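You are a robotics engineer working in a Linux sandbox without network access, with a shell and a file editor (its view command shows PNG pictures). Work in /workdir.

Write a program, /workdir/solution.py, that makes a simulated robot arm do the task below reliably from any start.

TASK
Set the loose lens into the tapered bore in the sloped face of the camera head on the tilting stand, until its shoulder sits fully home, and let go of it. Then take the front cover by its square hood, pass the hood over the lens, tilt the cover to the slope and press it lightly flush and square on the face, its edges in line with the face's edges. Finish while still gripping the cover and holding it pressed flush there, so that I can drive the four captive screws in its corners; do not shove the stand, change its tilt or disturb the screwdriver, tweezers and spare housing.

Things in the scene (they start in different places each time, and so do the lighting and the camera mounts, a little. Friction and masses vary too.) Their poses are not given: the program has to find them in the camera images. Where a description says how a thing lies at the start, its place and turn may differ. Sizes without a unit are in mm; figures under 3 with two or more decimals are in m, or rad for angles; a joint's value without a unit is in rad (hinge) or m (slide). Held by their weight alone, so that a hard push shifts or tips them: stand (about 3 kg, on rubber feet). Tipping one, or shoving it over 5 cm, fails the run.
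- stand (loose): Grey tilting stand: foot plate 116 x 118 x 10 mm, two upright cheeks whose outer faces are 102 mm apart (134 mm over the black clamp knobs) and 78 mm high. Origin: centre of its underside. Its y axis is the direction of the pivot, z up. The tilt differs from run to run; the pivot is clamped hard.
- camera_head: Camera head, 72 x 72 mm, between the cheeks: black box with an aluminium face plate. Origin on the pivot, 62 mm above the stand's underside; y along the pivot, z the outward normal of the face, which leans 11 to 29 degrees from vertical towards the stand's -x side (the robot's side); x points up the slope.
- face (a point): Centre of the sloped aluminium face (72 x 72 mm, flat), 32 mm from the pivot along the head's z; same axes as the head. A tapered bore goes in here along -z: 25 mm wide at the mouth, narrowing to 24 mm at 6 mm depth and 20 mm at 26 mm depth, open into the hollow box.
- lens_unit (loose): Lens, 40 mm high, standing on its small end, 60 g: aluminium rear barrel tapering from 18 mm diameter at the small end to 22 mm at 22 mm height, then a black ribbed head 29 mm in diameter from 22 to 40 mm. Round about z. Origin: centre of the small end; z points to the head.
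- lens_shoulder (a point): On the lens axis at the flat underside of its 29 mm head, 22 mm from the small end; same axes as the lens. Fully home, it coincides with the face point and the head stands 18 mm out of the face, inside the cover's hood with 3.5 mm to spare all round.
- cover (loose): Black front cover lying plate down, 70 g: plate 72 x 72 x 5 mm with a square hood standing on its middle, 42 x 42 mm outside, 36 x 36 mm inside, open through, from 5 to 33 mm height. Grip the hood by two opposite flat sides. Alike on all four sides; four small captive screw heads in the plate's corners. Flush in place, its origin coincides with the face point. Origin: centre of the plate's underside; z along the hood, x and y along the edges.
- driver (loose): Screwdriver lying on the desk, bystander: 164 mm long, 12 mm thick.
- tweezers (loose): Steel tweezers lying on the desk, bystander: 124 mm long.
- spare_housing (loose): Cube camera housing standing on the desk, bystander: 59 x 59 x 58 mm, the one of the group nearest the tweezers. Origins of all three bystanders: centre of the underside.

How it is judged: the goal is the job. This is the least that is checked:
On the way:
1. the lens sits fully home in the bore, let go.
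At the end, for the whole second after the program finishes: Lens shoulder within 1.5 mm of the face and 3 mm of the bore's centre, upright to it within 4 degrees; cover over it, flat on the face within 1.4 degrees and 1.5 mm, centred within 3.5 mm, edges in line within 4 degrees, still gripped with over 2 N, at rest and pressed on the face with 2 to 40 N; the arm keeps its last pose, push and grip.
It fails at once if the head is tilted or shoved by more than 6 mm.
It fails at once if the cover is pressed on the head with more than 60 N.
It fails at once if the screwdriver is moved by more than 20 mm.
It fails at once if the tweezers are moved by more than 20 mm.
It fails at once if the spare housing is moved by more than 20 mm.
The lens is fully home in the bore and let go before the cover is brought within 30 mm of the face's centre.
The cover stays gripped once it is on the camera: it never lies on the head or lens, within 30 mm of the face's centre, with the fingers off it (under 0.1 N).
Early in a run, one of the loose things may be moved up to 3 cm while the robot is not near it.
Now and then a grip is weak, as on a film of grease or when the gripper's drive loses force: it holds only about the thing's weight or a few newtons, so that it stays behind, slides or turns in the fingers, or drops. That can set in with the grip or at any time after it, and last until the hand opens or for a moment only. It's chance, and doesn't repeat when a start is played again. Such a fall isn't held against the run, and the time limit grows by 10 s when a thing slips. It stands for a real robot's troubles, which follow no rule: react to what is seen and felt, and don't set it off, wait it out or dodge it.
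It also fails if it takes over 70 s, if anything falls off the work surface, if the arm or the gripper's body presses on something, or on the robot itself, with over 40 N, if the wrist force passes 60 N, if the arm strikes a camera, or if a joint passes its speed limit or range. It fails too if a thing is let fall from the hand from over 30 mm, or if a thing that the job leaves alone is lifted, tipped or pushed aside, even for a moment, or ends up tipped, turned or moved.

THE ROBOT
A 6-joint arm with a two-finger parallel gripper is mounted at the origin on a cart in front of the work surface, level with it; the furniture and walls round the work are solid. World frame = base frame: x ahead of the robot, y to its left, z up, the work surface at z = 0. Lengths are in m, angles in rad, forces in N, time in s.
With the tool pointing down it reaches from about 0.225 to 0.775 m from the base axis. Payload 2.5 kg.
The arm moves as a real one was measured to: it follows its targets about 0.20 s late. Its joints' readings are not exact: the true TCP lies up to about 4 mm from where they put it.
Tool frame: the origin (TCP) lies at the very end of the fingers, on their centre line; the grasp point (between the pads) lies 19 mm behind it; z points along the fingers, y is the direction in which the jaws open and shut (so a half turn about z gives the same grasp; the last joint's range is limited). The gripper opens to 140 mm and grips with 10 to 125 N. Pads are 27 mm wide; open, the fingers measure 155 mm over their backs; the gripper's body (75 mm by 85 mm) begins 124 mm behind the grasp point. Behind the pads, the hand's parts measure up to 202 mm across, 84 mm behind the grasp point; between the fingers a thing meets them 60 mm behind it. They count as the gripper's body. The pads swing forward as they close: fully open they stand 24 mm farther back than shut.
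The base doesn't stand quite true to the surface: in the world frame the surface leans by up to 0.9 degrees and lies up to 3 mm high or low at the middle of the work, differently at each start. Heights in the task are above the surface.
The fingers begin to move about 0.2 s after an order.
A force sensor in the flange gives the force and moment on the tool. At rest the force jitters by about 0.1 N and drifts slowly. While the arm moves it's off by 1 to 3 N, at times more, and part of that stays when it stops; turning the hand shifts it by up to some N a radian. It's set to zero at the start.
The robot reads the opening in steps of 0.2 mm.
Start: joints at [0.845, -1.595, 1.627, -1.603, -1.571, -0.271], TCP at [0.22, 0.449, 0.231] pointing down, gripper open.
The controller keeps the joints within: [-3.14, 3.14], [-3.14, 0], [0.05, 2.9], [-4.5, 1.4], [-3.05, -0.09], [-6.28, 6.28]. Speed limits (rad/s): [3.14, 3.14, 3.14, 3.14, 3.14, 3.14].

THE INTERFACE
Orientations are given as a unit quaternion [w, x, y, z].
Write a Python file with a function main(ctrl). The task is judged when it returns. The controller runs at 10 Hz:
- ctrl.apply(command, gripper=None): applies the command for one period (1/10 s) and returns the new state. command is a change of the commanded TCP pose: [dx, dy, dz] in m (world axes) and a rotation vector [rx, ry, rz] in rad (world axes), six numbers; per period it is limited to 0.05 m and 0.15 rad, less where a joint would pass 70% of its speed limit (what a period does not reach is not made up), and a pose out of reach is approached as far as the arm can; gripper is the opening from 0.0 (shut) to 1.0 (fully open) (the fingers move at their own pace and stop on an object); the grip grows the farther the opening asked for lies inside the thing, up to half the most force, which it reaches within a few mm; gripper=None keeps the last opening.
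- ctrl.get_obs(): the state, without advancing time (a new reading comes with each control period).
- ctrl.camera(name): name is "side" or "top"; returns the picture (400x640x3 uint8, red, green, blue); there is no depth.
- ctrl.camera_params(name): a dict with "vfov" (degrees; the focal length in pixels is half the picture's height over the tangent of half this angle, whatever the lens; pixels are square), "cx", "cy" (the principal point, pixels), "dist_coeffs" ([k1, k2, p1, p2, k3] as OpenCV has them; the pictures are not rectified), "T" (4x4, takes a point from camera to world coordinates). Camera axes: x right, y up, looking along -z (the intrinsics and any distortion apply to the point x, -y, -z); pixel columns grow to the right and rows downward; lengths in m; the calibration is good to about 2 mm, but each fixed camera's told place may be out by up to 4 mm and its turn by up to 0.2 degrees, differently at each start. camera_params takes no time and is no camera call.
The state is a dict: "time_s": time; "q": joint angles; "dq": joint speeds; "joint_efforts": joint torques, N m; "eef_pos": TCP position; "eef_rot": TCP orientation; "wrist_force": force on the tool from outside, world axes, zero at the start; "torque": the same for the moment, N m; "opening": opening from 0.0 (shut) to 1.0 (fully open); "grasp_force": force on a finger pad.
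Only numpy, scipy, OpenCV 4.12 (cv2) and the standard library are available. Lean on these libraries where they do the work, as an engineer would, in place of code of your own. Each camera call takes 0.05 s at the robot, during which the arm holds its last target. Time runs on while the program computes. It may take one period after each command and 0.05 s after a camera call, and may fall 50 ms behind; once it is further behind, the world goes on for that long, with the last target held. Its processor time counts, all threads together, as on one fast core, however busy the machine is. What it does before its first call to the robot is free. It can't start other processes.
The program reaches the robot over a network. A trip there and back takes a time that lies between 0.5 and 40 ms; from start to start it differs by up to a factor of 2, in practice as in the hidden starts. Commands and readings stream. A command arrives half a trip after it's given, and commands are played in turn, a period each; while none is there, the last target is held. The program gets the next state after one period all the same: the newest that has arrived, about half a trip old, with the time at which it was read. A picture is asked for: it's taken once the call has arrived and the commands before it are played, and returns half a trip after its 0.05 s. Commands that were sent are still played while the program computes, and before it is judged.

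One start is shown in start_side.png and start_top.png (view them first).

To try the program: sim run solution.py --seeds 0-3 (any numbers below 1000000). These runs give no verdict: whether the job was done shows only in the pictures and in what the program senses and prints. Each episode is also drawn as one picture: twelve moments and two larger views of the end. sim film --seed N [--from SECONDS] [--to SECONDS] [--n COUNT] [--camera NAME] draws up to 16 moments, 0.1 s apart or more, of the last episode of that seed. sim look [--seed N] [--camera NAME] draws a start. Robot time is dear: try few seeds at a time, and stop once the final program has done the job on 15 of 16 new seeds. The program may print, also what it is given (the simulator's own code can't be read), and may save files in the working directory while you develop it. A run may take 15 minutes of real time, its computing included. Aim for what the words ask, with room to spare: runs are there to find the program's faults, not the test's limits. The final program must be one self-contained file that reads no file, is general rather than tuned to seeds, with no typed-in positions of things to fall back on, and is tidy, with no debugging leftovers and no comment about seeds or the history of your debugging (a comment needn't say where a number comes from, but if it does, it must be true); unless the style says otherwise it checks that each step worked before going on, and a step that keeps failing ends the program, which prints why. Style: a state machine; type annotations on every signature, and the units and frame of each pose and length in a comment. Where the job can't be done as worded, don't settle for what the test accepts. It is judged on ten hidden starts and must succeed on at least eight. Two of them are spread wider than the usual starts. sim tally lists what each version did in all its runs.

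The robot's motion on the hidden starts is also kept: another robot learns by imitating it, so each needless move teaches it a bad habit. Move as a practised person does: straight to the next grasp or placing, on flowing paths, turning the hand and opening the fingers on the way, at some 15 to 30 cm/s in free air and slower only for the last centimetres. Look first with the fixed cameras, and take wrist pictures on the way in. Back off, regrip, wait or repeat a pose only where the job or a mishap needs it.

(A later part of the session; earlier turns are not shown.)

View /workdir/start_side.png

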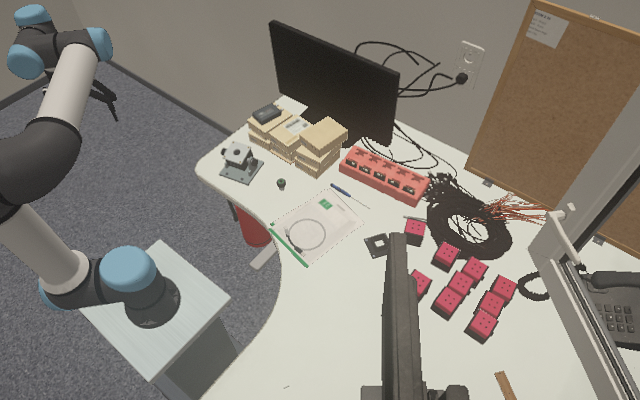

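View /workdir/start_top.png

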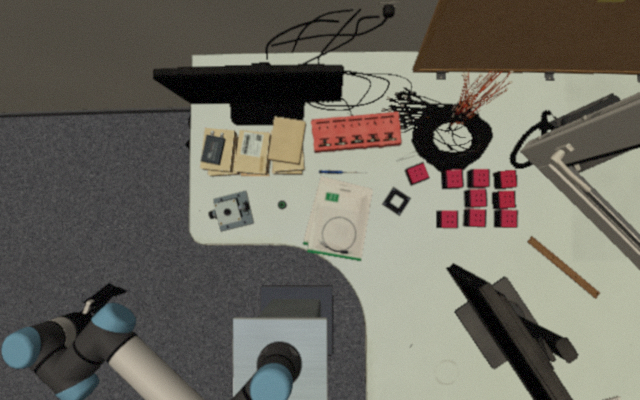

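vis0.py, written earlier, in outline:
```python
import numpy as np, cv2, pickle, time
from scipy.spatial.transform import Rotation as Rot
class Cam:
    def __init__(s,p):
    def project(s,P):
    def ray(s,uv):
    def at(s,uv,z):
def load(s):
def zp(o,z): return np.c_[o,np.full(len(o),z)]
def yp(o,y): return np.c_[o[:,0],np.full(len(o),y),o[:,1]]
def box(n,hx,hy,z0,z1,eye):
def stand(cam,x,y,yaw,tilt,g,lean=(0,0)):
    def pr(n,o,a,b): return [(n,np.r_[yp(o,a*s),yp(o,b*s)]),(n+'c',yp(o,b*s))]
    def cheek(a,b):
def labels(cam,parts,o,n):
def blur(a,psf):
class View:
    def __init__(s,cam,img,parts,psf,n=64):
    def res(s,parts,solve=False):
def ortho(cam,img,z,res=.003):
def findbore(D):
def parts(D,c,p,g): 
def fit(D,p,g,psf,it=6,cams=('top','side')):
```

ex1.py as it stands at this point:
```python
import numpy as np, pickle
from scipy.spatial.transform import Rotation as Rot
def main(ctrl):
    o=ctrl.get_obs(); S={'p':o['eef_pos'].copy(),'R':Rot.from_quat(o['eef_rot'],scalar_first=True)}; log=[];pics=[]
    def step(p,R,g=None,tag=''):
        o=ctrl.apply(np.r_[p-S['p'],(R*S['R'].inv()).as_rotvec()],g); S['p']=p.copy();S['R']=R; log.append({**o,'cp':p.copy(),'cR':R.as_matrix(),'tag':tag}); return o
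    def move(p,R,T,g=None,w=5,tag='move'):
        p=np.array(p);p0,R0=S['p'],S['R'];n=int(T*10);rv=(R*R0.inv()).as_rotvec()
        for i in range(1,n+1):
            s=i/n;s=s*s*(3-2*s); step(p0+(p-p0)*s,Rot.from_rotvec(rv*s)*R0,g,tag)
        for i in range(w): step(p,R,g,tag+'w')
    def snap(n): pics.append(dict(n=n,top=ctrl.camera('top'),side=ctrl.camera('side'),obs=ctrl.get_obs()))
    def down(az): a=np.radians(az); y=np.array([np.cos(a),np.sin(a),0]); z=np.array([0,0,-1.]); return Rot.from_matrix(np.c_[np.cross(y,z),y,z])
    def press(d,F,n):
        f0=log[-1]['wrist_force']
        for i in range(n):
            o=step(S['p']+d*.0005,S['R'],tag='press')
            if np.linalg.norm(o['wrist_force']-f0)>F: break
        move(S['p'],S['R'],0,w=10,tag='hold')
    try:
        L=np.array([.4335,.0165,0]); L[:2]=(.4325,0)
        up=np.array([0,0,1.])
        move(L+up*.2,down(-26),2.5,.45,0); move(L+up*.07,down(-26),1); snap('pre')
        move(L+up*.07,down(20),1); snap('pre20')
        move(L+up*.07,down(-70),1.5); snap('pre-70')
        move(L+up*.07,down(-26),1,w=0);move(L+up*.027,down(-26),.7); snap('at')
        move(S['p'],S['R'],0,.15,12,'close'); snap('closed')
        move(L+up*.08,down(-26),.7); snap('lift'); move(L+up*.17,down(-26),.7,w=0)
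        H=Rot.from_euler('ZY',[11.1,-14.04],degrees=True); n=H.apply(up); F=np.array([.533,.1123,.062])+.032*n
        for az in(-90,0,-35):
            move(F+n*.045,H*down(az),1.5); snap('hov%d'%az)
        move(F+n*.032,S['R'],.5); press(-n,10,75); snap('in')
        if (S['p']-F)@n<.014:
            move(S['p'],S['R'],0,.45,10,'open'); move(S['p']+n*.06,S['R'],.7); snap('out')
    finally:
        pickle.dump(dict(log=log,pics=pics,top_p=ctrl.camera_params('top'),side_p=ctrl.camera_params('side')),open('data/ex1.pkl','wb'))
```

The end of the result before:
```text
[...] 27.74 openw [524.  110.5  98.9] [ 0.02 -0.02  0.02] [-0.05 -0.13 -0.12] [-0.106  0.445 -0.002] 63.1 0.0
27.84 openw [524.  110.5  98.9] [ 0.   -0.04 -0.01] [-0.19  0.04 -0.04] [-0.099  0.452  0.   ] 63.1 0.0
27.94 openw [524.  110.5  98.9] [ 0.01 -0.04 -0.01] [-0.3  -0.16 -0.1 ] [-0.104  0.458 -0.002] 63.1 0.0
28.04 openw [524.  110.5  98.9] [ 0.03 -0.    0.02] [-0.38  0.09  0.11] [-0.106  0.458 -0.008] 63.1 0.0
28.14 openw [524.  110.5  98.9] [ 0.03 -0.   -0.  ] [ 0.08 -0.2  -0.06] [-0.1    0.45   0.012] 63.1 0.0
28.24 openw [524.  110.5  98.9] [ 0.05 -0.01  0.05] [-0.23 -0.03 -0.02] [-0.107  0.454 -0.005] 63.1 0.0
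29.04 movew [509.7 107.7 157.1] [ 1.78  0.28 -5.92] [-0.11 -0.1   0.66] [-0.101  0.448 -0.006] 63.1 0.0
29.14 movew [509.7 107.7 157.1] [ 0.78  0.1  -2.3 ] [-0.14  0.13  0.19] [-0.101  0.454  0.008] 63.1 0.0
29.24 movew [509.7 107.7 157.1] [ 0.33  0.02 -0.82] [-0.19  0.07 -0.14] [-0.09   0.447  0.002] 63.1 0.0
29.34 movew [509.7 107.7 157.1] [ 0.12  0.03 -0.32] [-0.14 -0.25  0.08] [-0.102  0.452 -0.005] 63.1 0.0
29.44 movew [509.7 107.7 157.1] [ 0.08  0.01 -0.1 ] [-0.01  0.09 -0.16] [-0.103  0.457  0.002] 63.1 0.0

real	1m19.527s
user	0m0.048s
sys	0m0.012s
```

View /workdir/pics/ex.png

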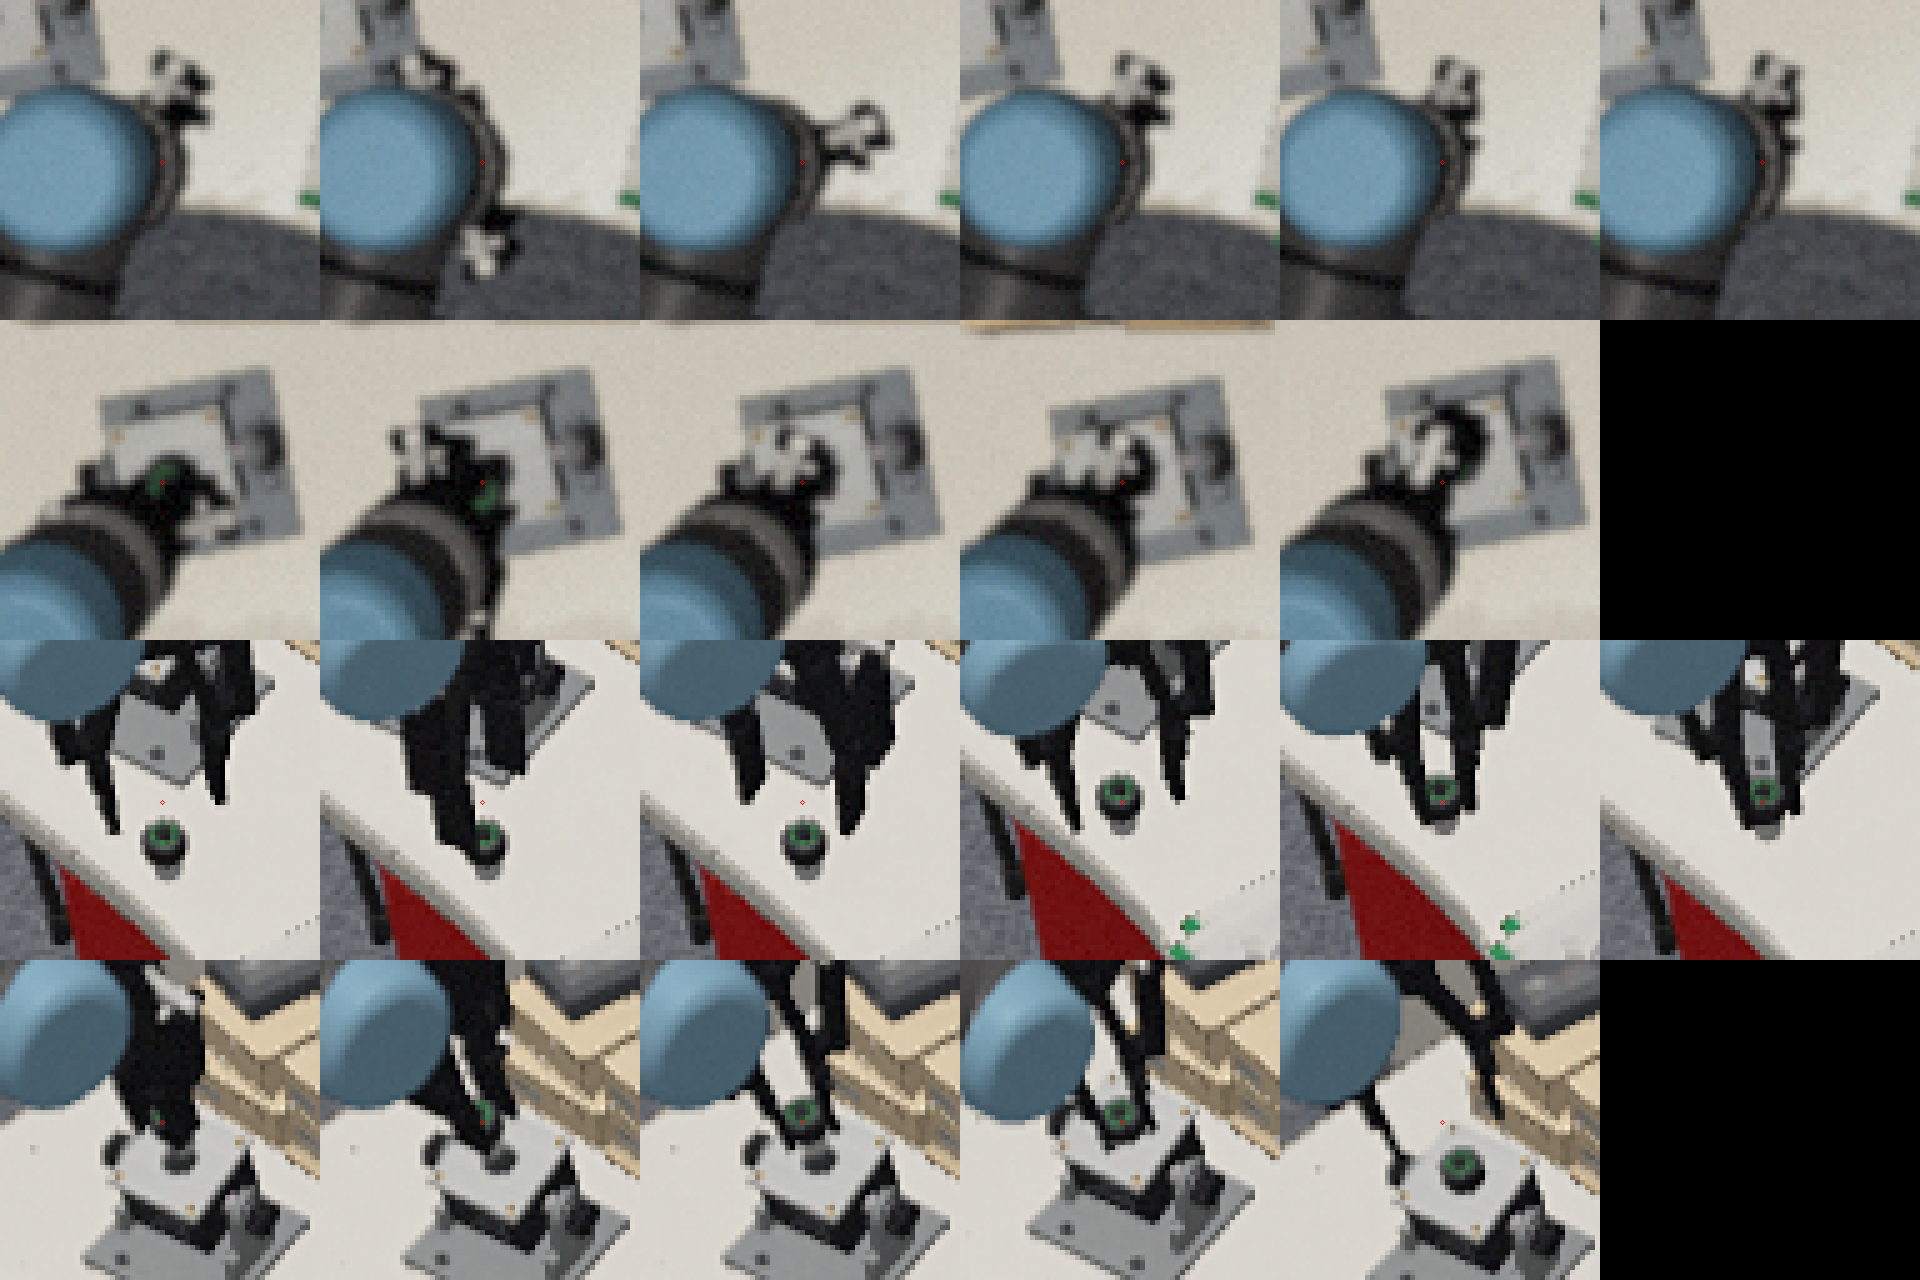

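```bash
cd /workdir; python3 - <<'E'
s=open('ex1.py').read()
a=s.index("        L=np.array"); b=s.index("    finally")
s=s[:a]+'''        snap('bg'); up=np.array([0,0,1.])
        move([.45,-.1,.45],down(-90),3,w=0)
        H=Rot.from_euler('Y',-90,degrees=True); P=np.array([.58,-.2,.8])
        move(P,H*down(-90),3,.2); snap('prof')
        for g in(.3,.45,.6): move(P,S['R'],0,g,6); snap('prof')
        move(P,H*down(0),1.6,.2); snap('edge')
        move([.45,-.2,.4],down(0),3,w=0)
        first=1
        for P in([.43,-.33,.1],[.46,-.06,.1]):
          for az,g in zip((60,30,0,-30,-60,-90)[::1 if first else -1],(.2,.45,.3,.45,.2,.45)):
            move(P,down(az),1.5 if abs(az+15)==75 else .7,g); snap('v')
          first=0
        for az,g,t in zip((-90,-45,0,30,60,90),(.3,.2,.3,.2,.2,.3),(15,25,25,12,25,20)):
            move([.5,-.03,.12],Rot.from_euler('Y',-t,degrees=True)*down(az),1,g); snap('t')
'''+s[b:].replace('ex1','ex2')
open('ex2.py','w').write(s)
E
sim run ex2.py --seeds 3; python3 -c "
from vis0 import *
d=pickle.load(open('data/ex2.pkl','rb')); cam=Cam(d['top_p']); r=[]
def fk(q):
  T=np.eye(4)
  for t,dd,a,al in zip(q,(.1625,0,0,.1333,.0997,.0996),(0,-.425,-.3922,0,0,0),(1,0,0,1,-1,0)):
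    M=np.eye(4);M[:3,:3]=Rot.from_euler('ZX',[t,al*np.pi/2]).as_matrix();M[:3,3]=a*np.cos(t),a*np.sin(t),dd;T=T@M
  return np.diag([-1,-1,1,1])@T
for p in d['pics'][:8]:
  T=fk(p['obs']['q']);print((p['obs']['eef_pos']-T[:3,3])@T[:3,:3],p['obs']['eef_pos'])
for k in(1,3,4,5):
  p=d['pics'][k];R=Rot.from_quat(p['obs']['eef_rot'],scalar_first=True)
  Z,Y=np.meshgrid(np.arange(-300,20,.4),np.arange(-100,100,.4),indexing='ij'); Q=np.dstack([Y*0,Y,Z] if k<5 else [Y,Y*0,Z])/1000
  im=cv2.remap(p['top'],cam.project(Q@R.as_matrix().T+p['obs']['eef_pos']).astype(np.float32),None,cv2.INTER_CUBIC)[...,::-1]
  im=((im/255.)**.6*255).astype(np.uint8).copy()
  im[::50,::4]=(0,0,255);im[::4,::50]=(0,0,255)
  for z in range(-280,20,20):cv2.putText(im,str(z),(0,int((z+300)*2.5)),0,.4,(255,0,0))
  r.append(im)
cv2.imwrite('pics/ex.png',np.hstack(r))
rows=[]
for c in('top','side'):
  cam=Cam(d[c+'_p']);r=[]
  for p in d['pics'][6:]:
    u=cam.project(p['obs']['eef_pos']+[0,0,.04]);x,y=u.round().astype(int)
    r.append(cv2.resize(p[c][y-40:y+40,x-40:x+40,::-1],None,fx=4,fy=4,interpolation=cv2.INTER_NEAREST))
  rows+=[np.hstack(r[i:i+6]) for i in(0,6,12)]
cv2.imwrite('pics/ex2.png',np.vstack(rows))
"
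```

View /workdir/pics/ex.png

View /workdir/pics/ex2.png

```text
seed 3: ran (44.43 s, 0.13 s of it while the program computed)
  peaks (forces smoothed over 0.04 s; joint_speed as a share of its limit): {'wrist_N': 0.89, 'joint_speed': 0.48}
seed 3 drawn, picture: /workdir/pics/film_14_3.png
1 run
[-0.00064757 -0.00028406  0.24375947] [0.21966722 0.44918814 0.23120608]
[-0.00045912 -0.00073755  0.24482749] [ 0.58003436 -0.20002493  0.79995983]
[-0.00045913 -0.00073755  0.24482752] [ 0.58003693 -0.20004302  0.79995829]
[-0.00045909 -0.00073756  0.24482754] [ 0.5800076  -0.20003496  0.80000249]
[-0.00045911 -0.00073755  0.24482753] [ 0.58002477 -0.20004046  0.79998515]
[ 0.00073741 -0.0004593   0.24482759] [ 0.58002707 -0.19999619  0.79998411]
[0.00060791 0.00036509 0.24369463] [ 0.43002309 -0.33000627  0.10005518]
[7.09004588e-04 1.26584248e-05 2.43694604e-01] [ 0.43002238 -0.33002576  0.1000108 ]
```

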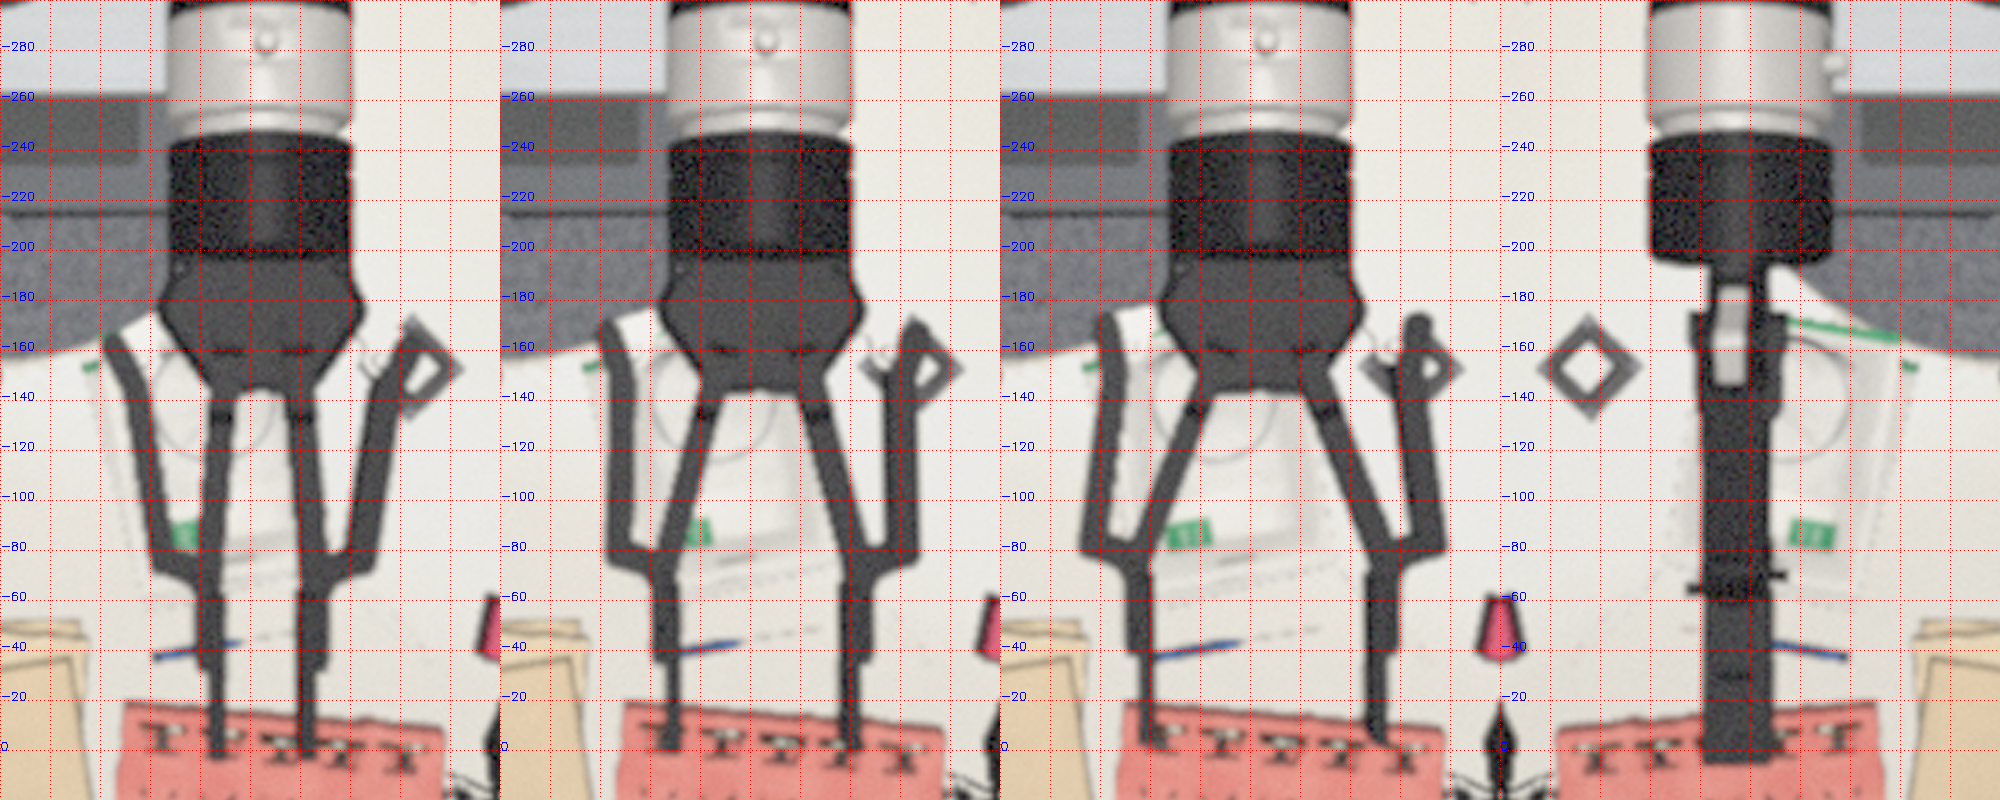

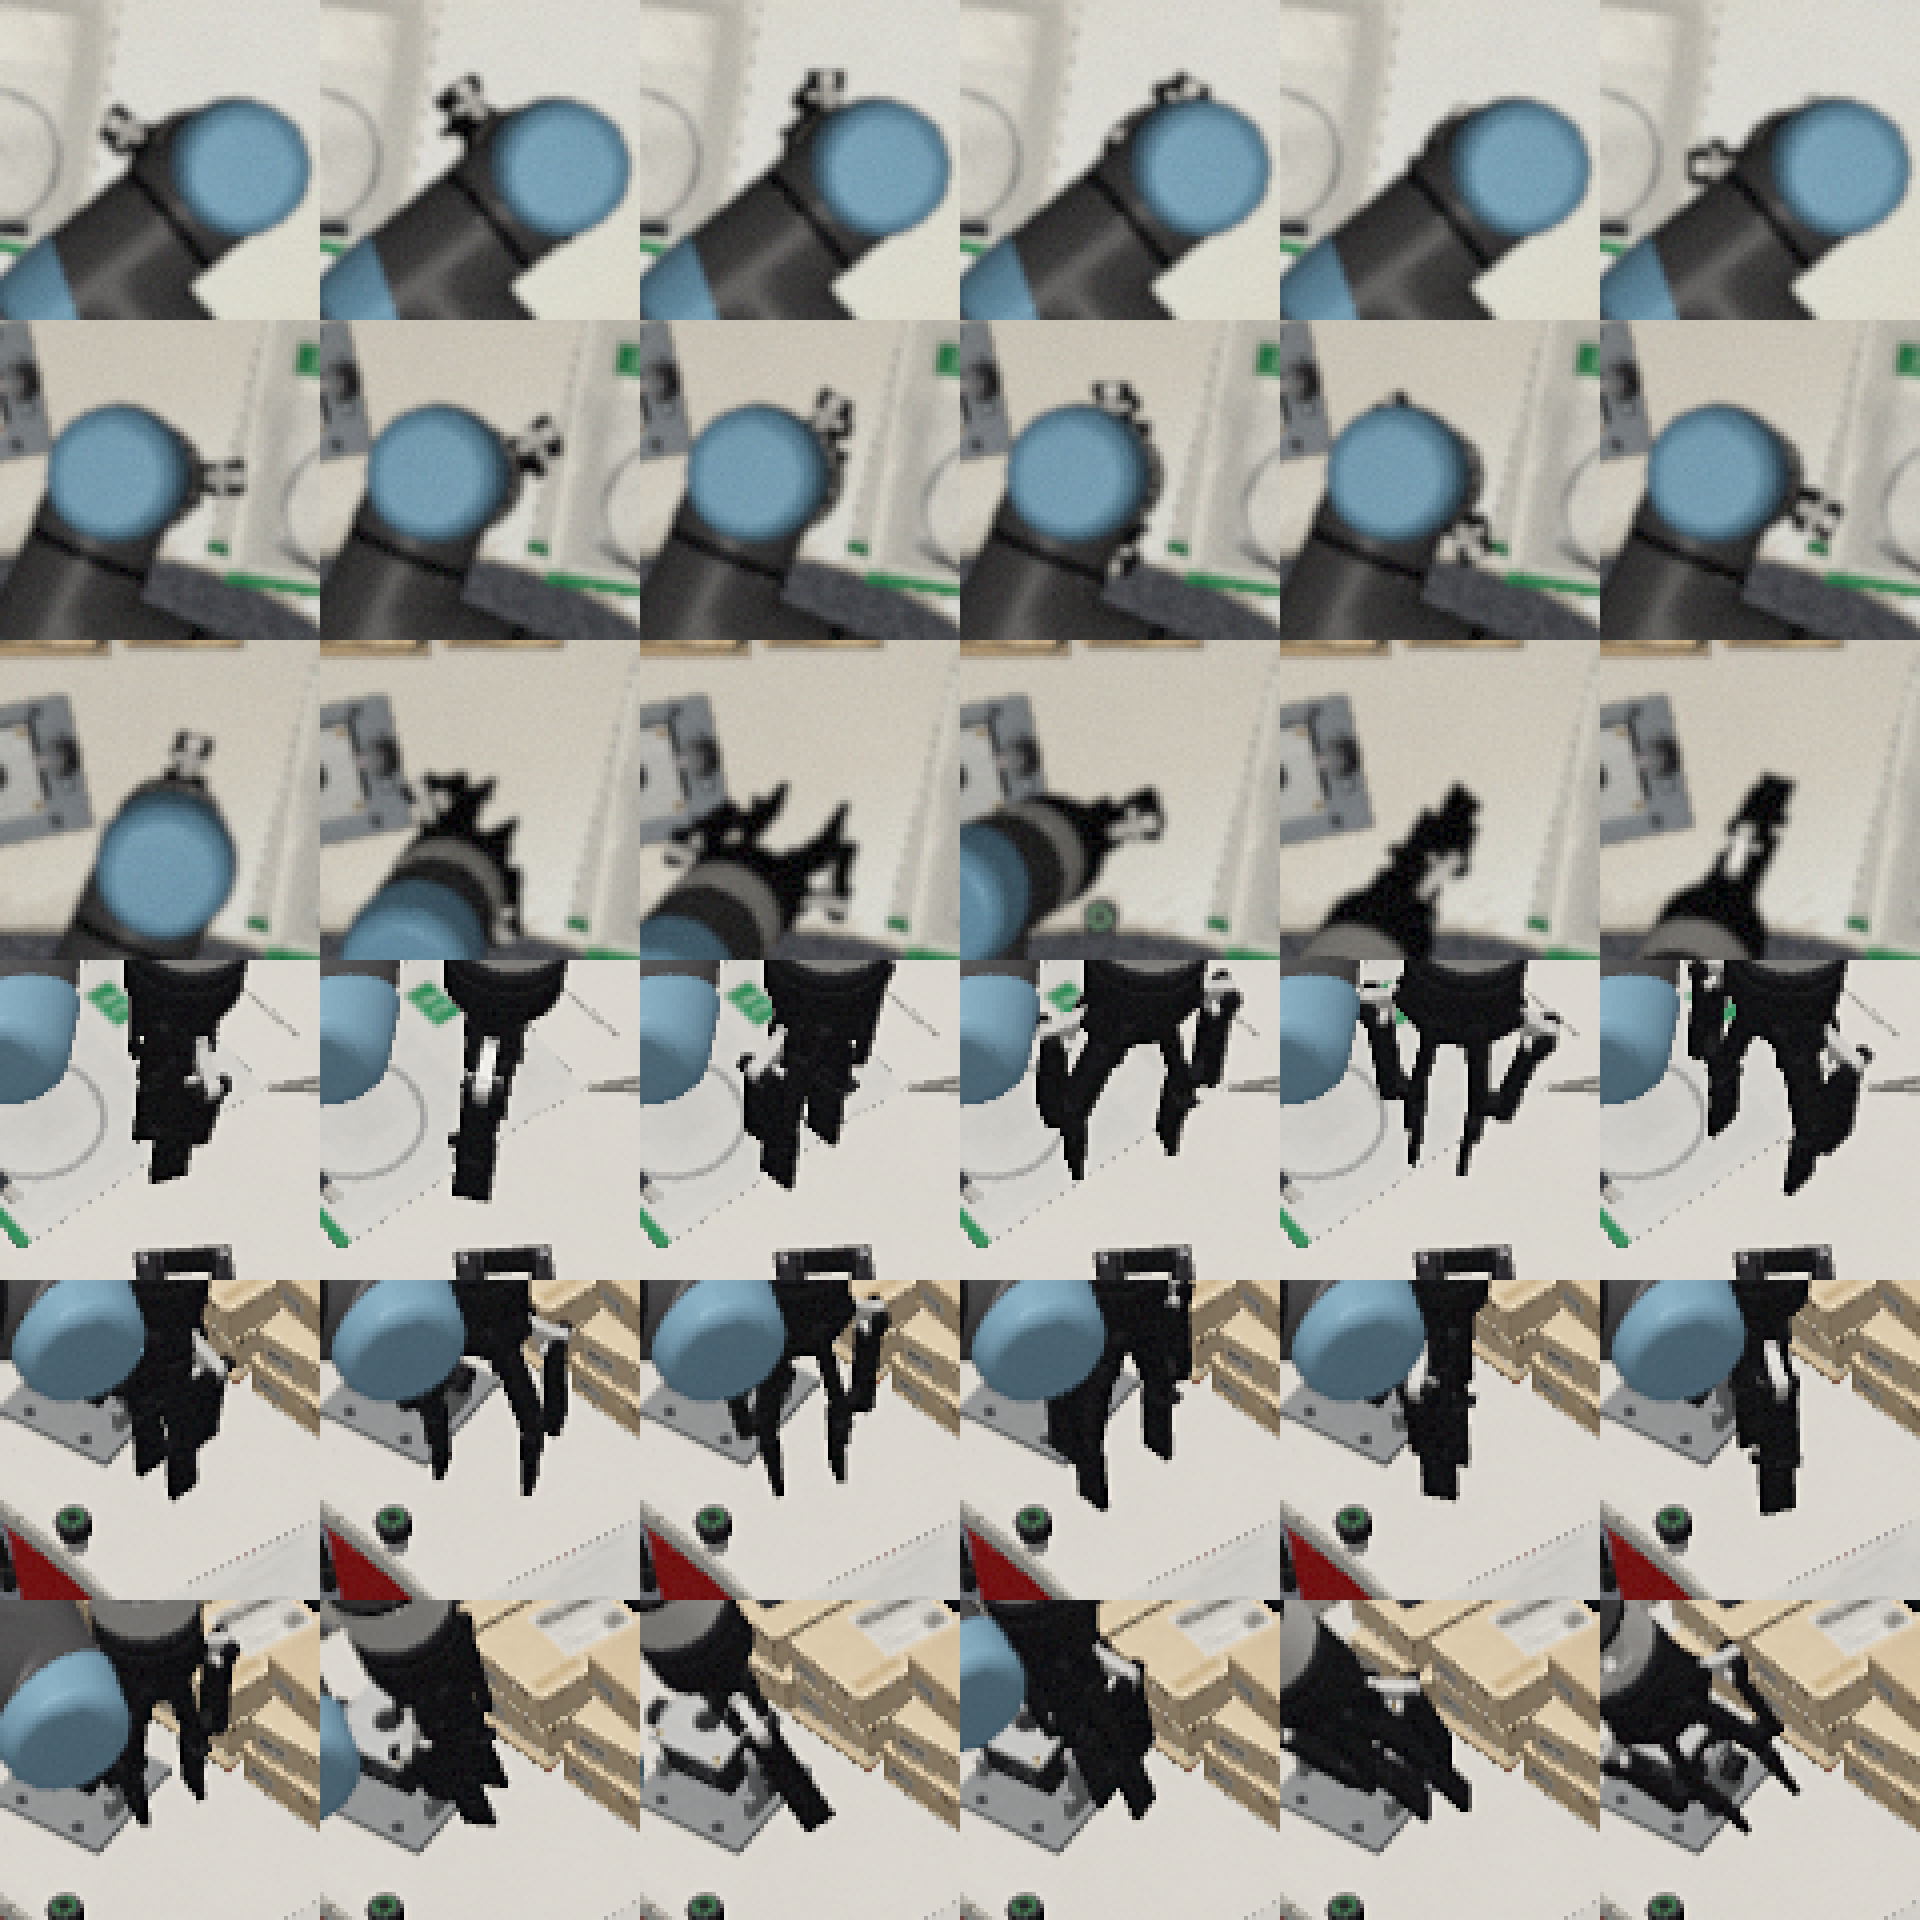

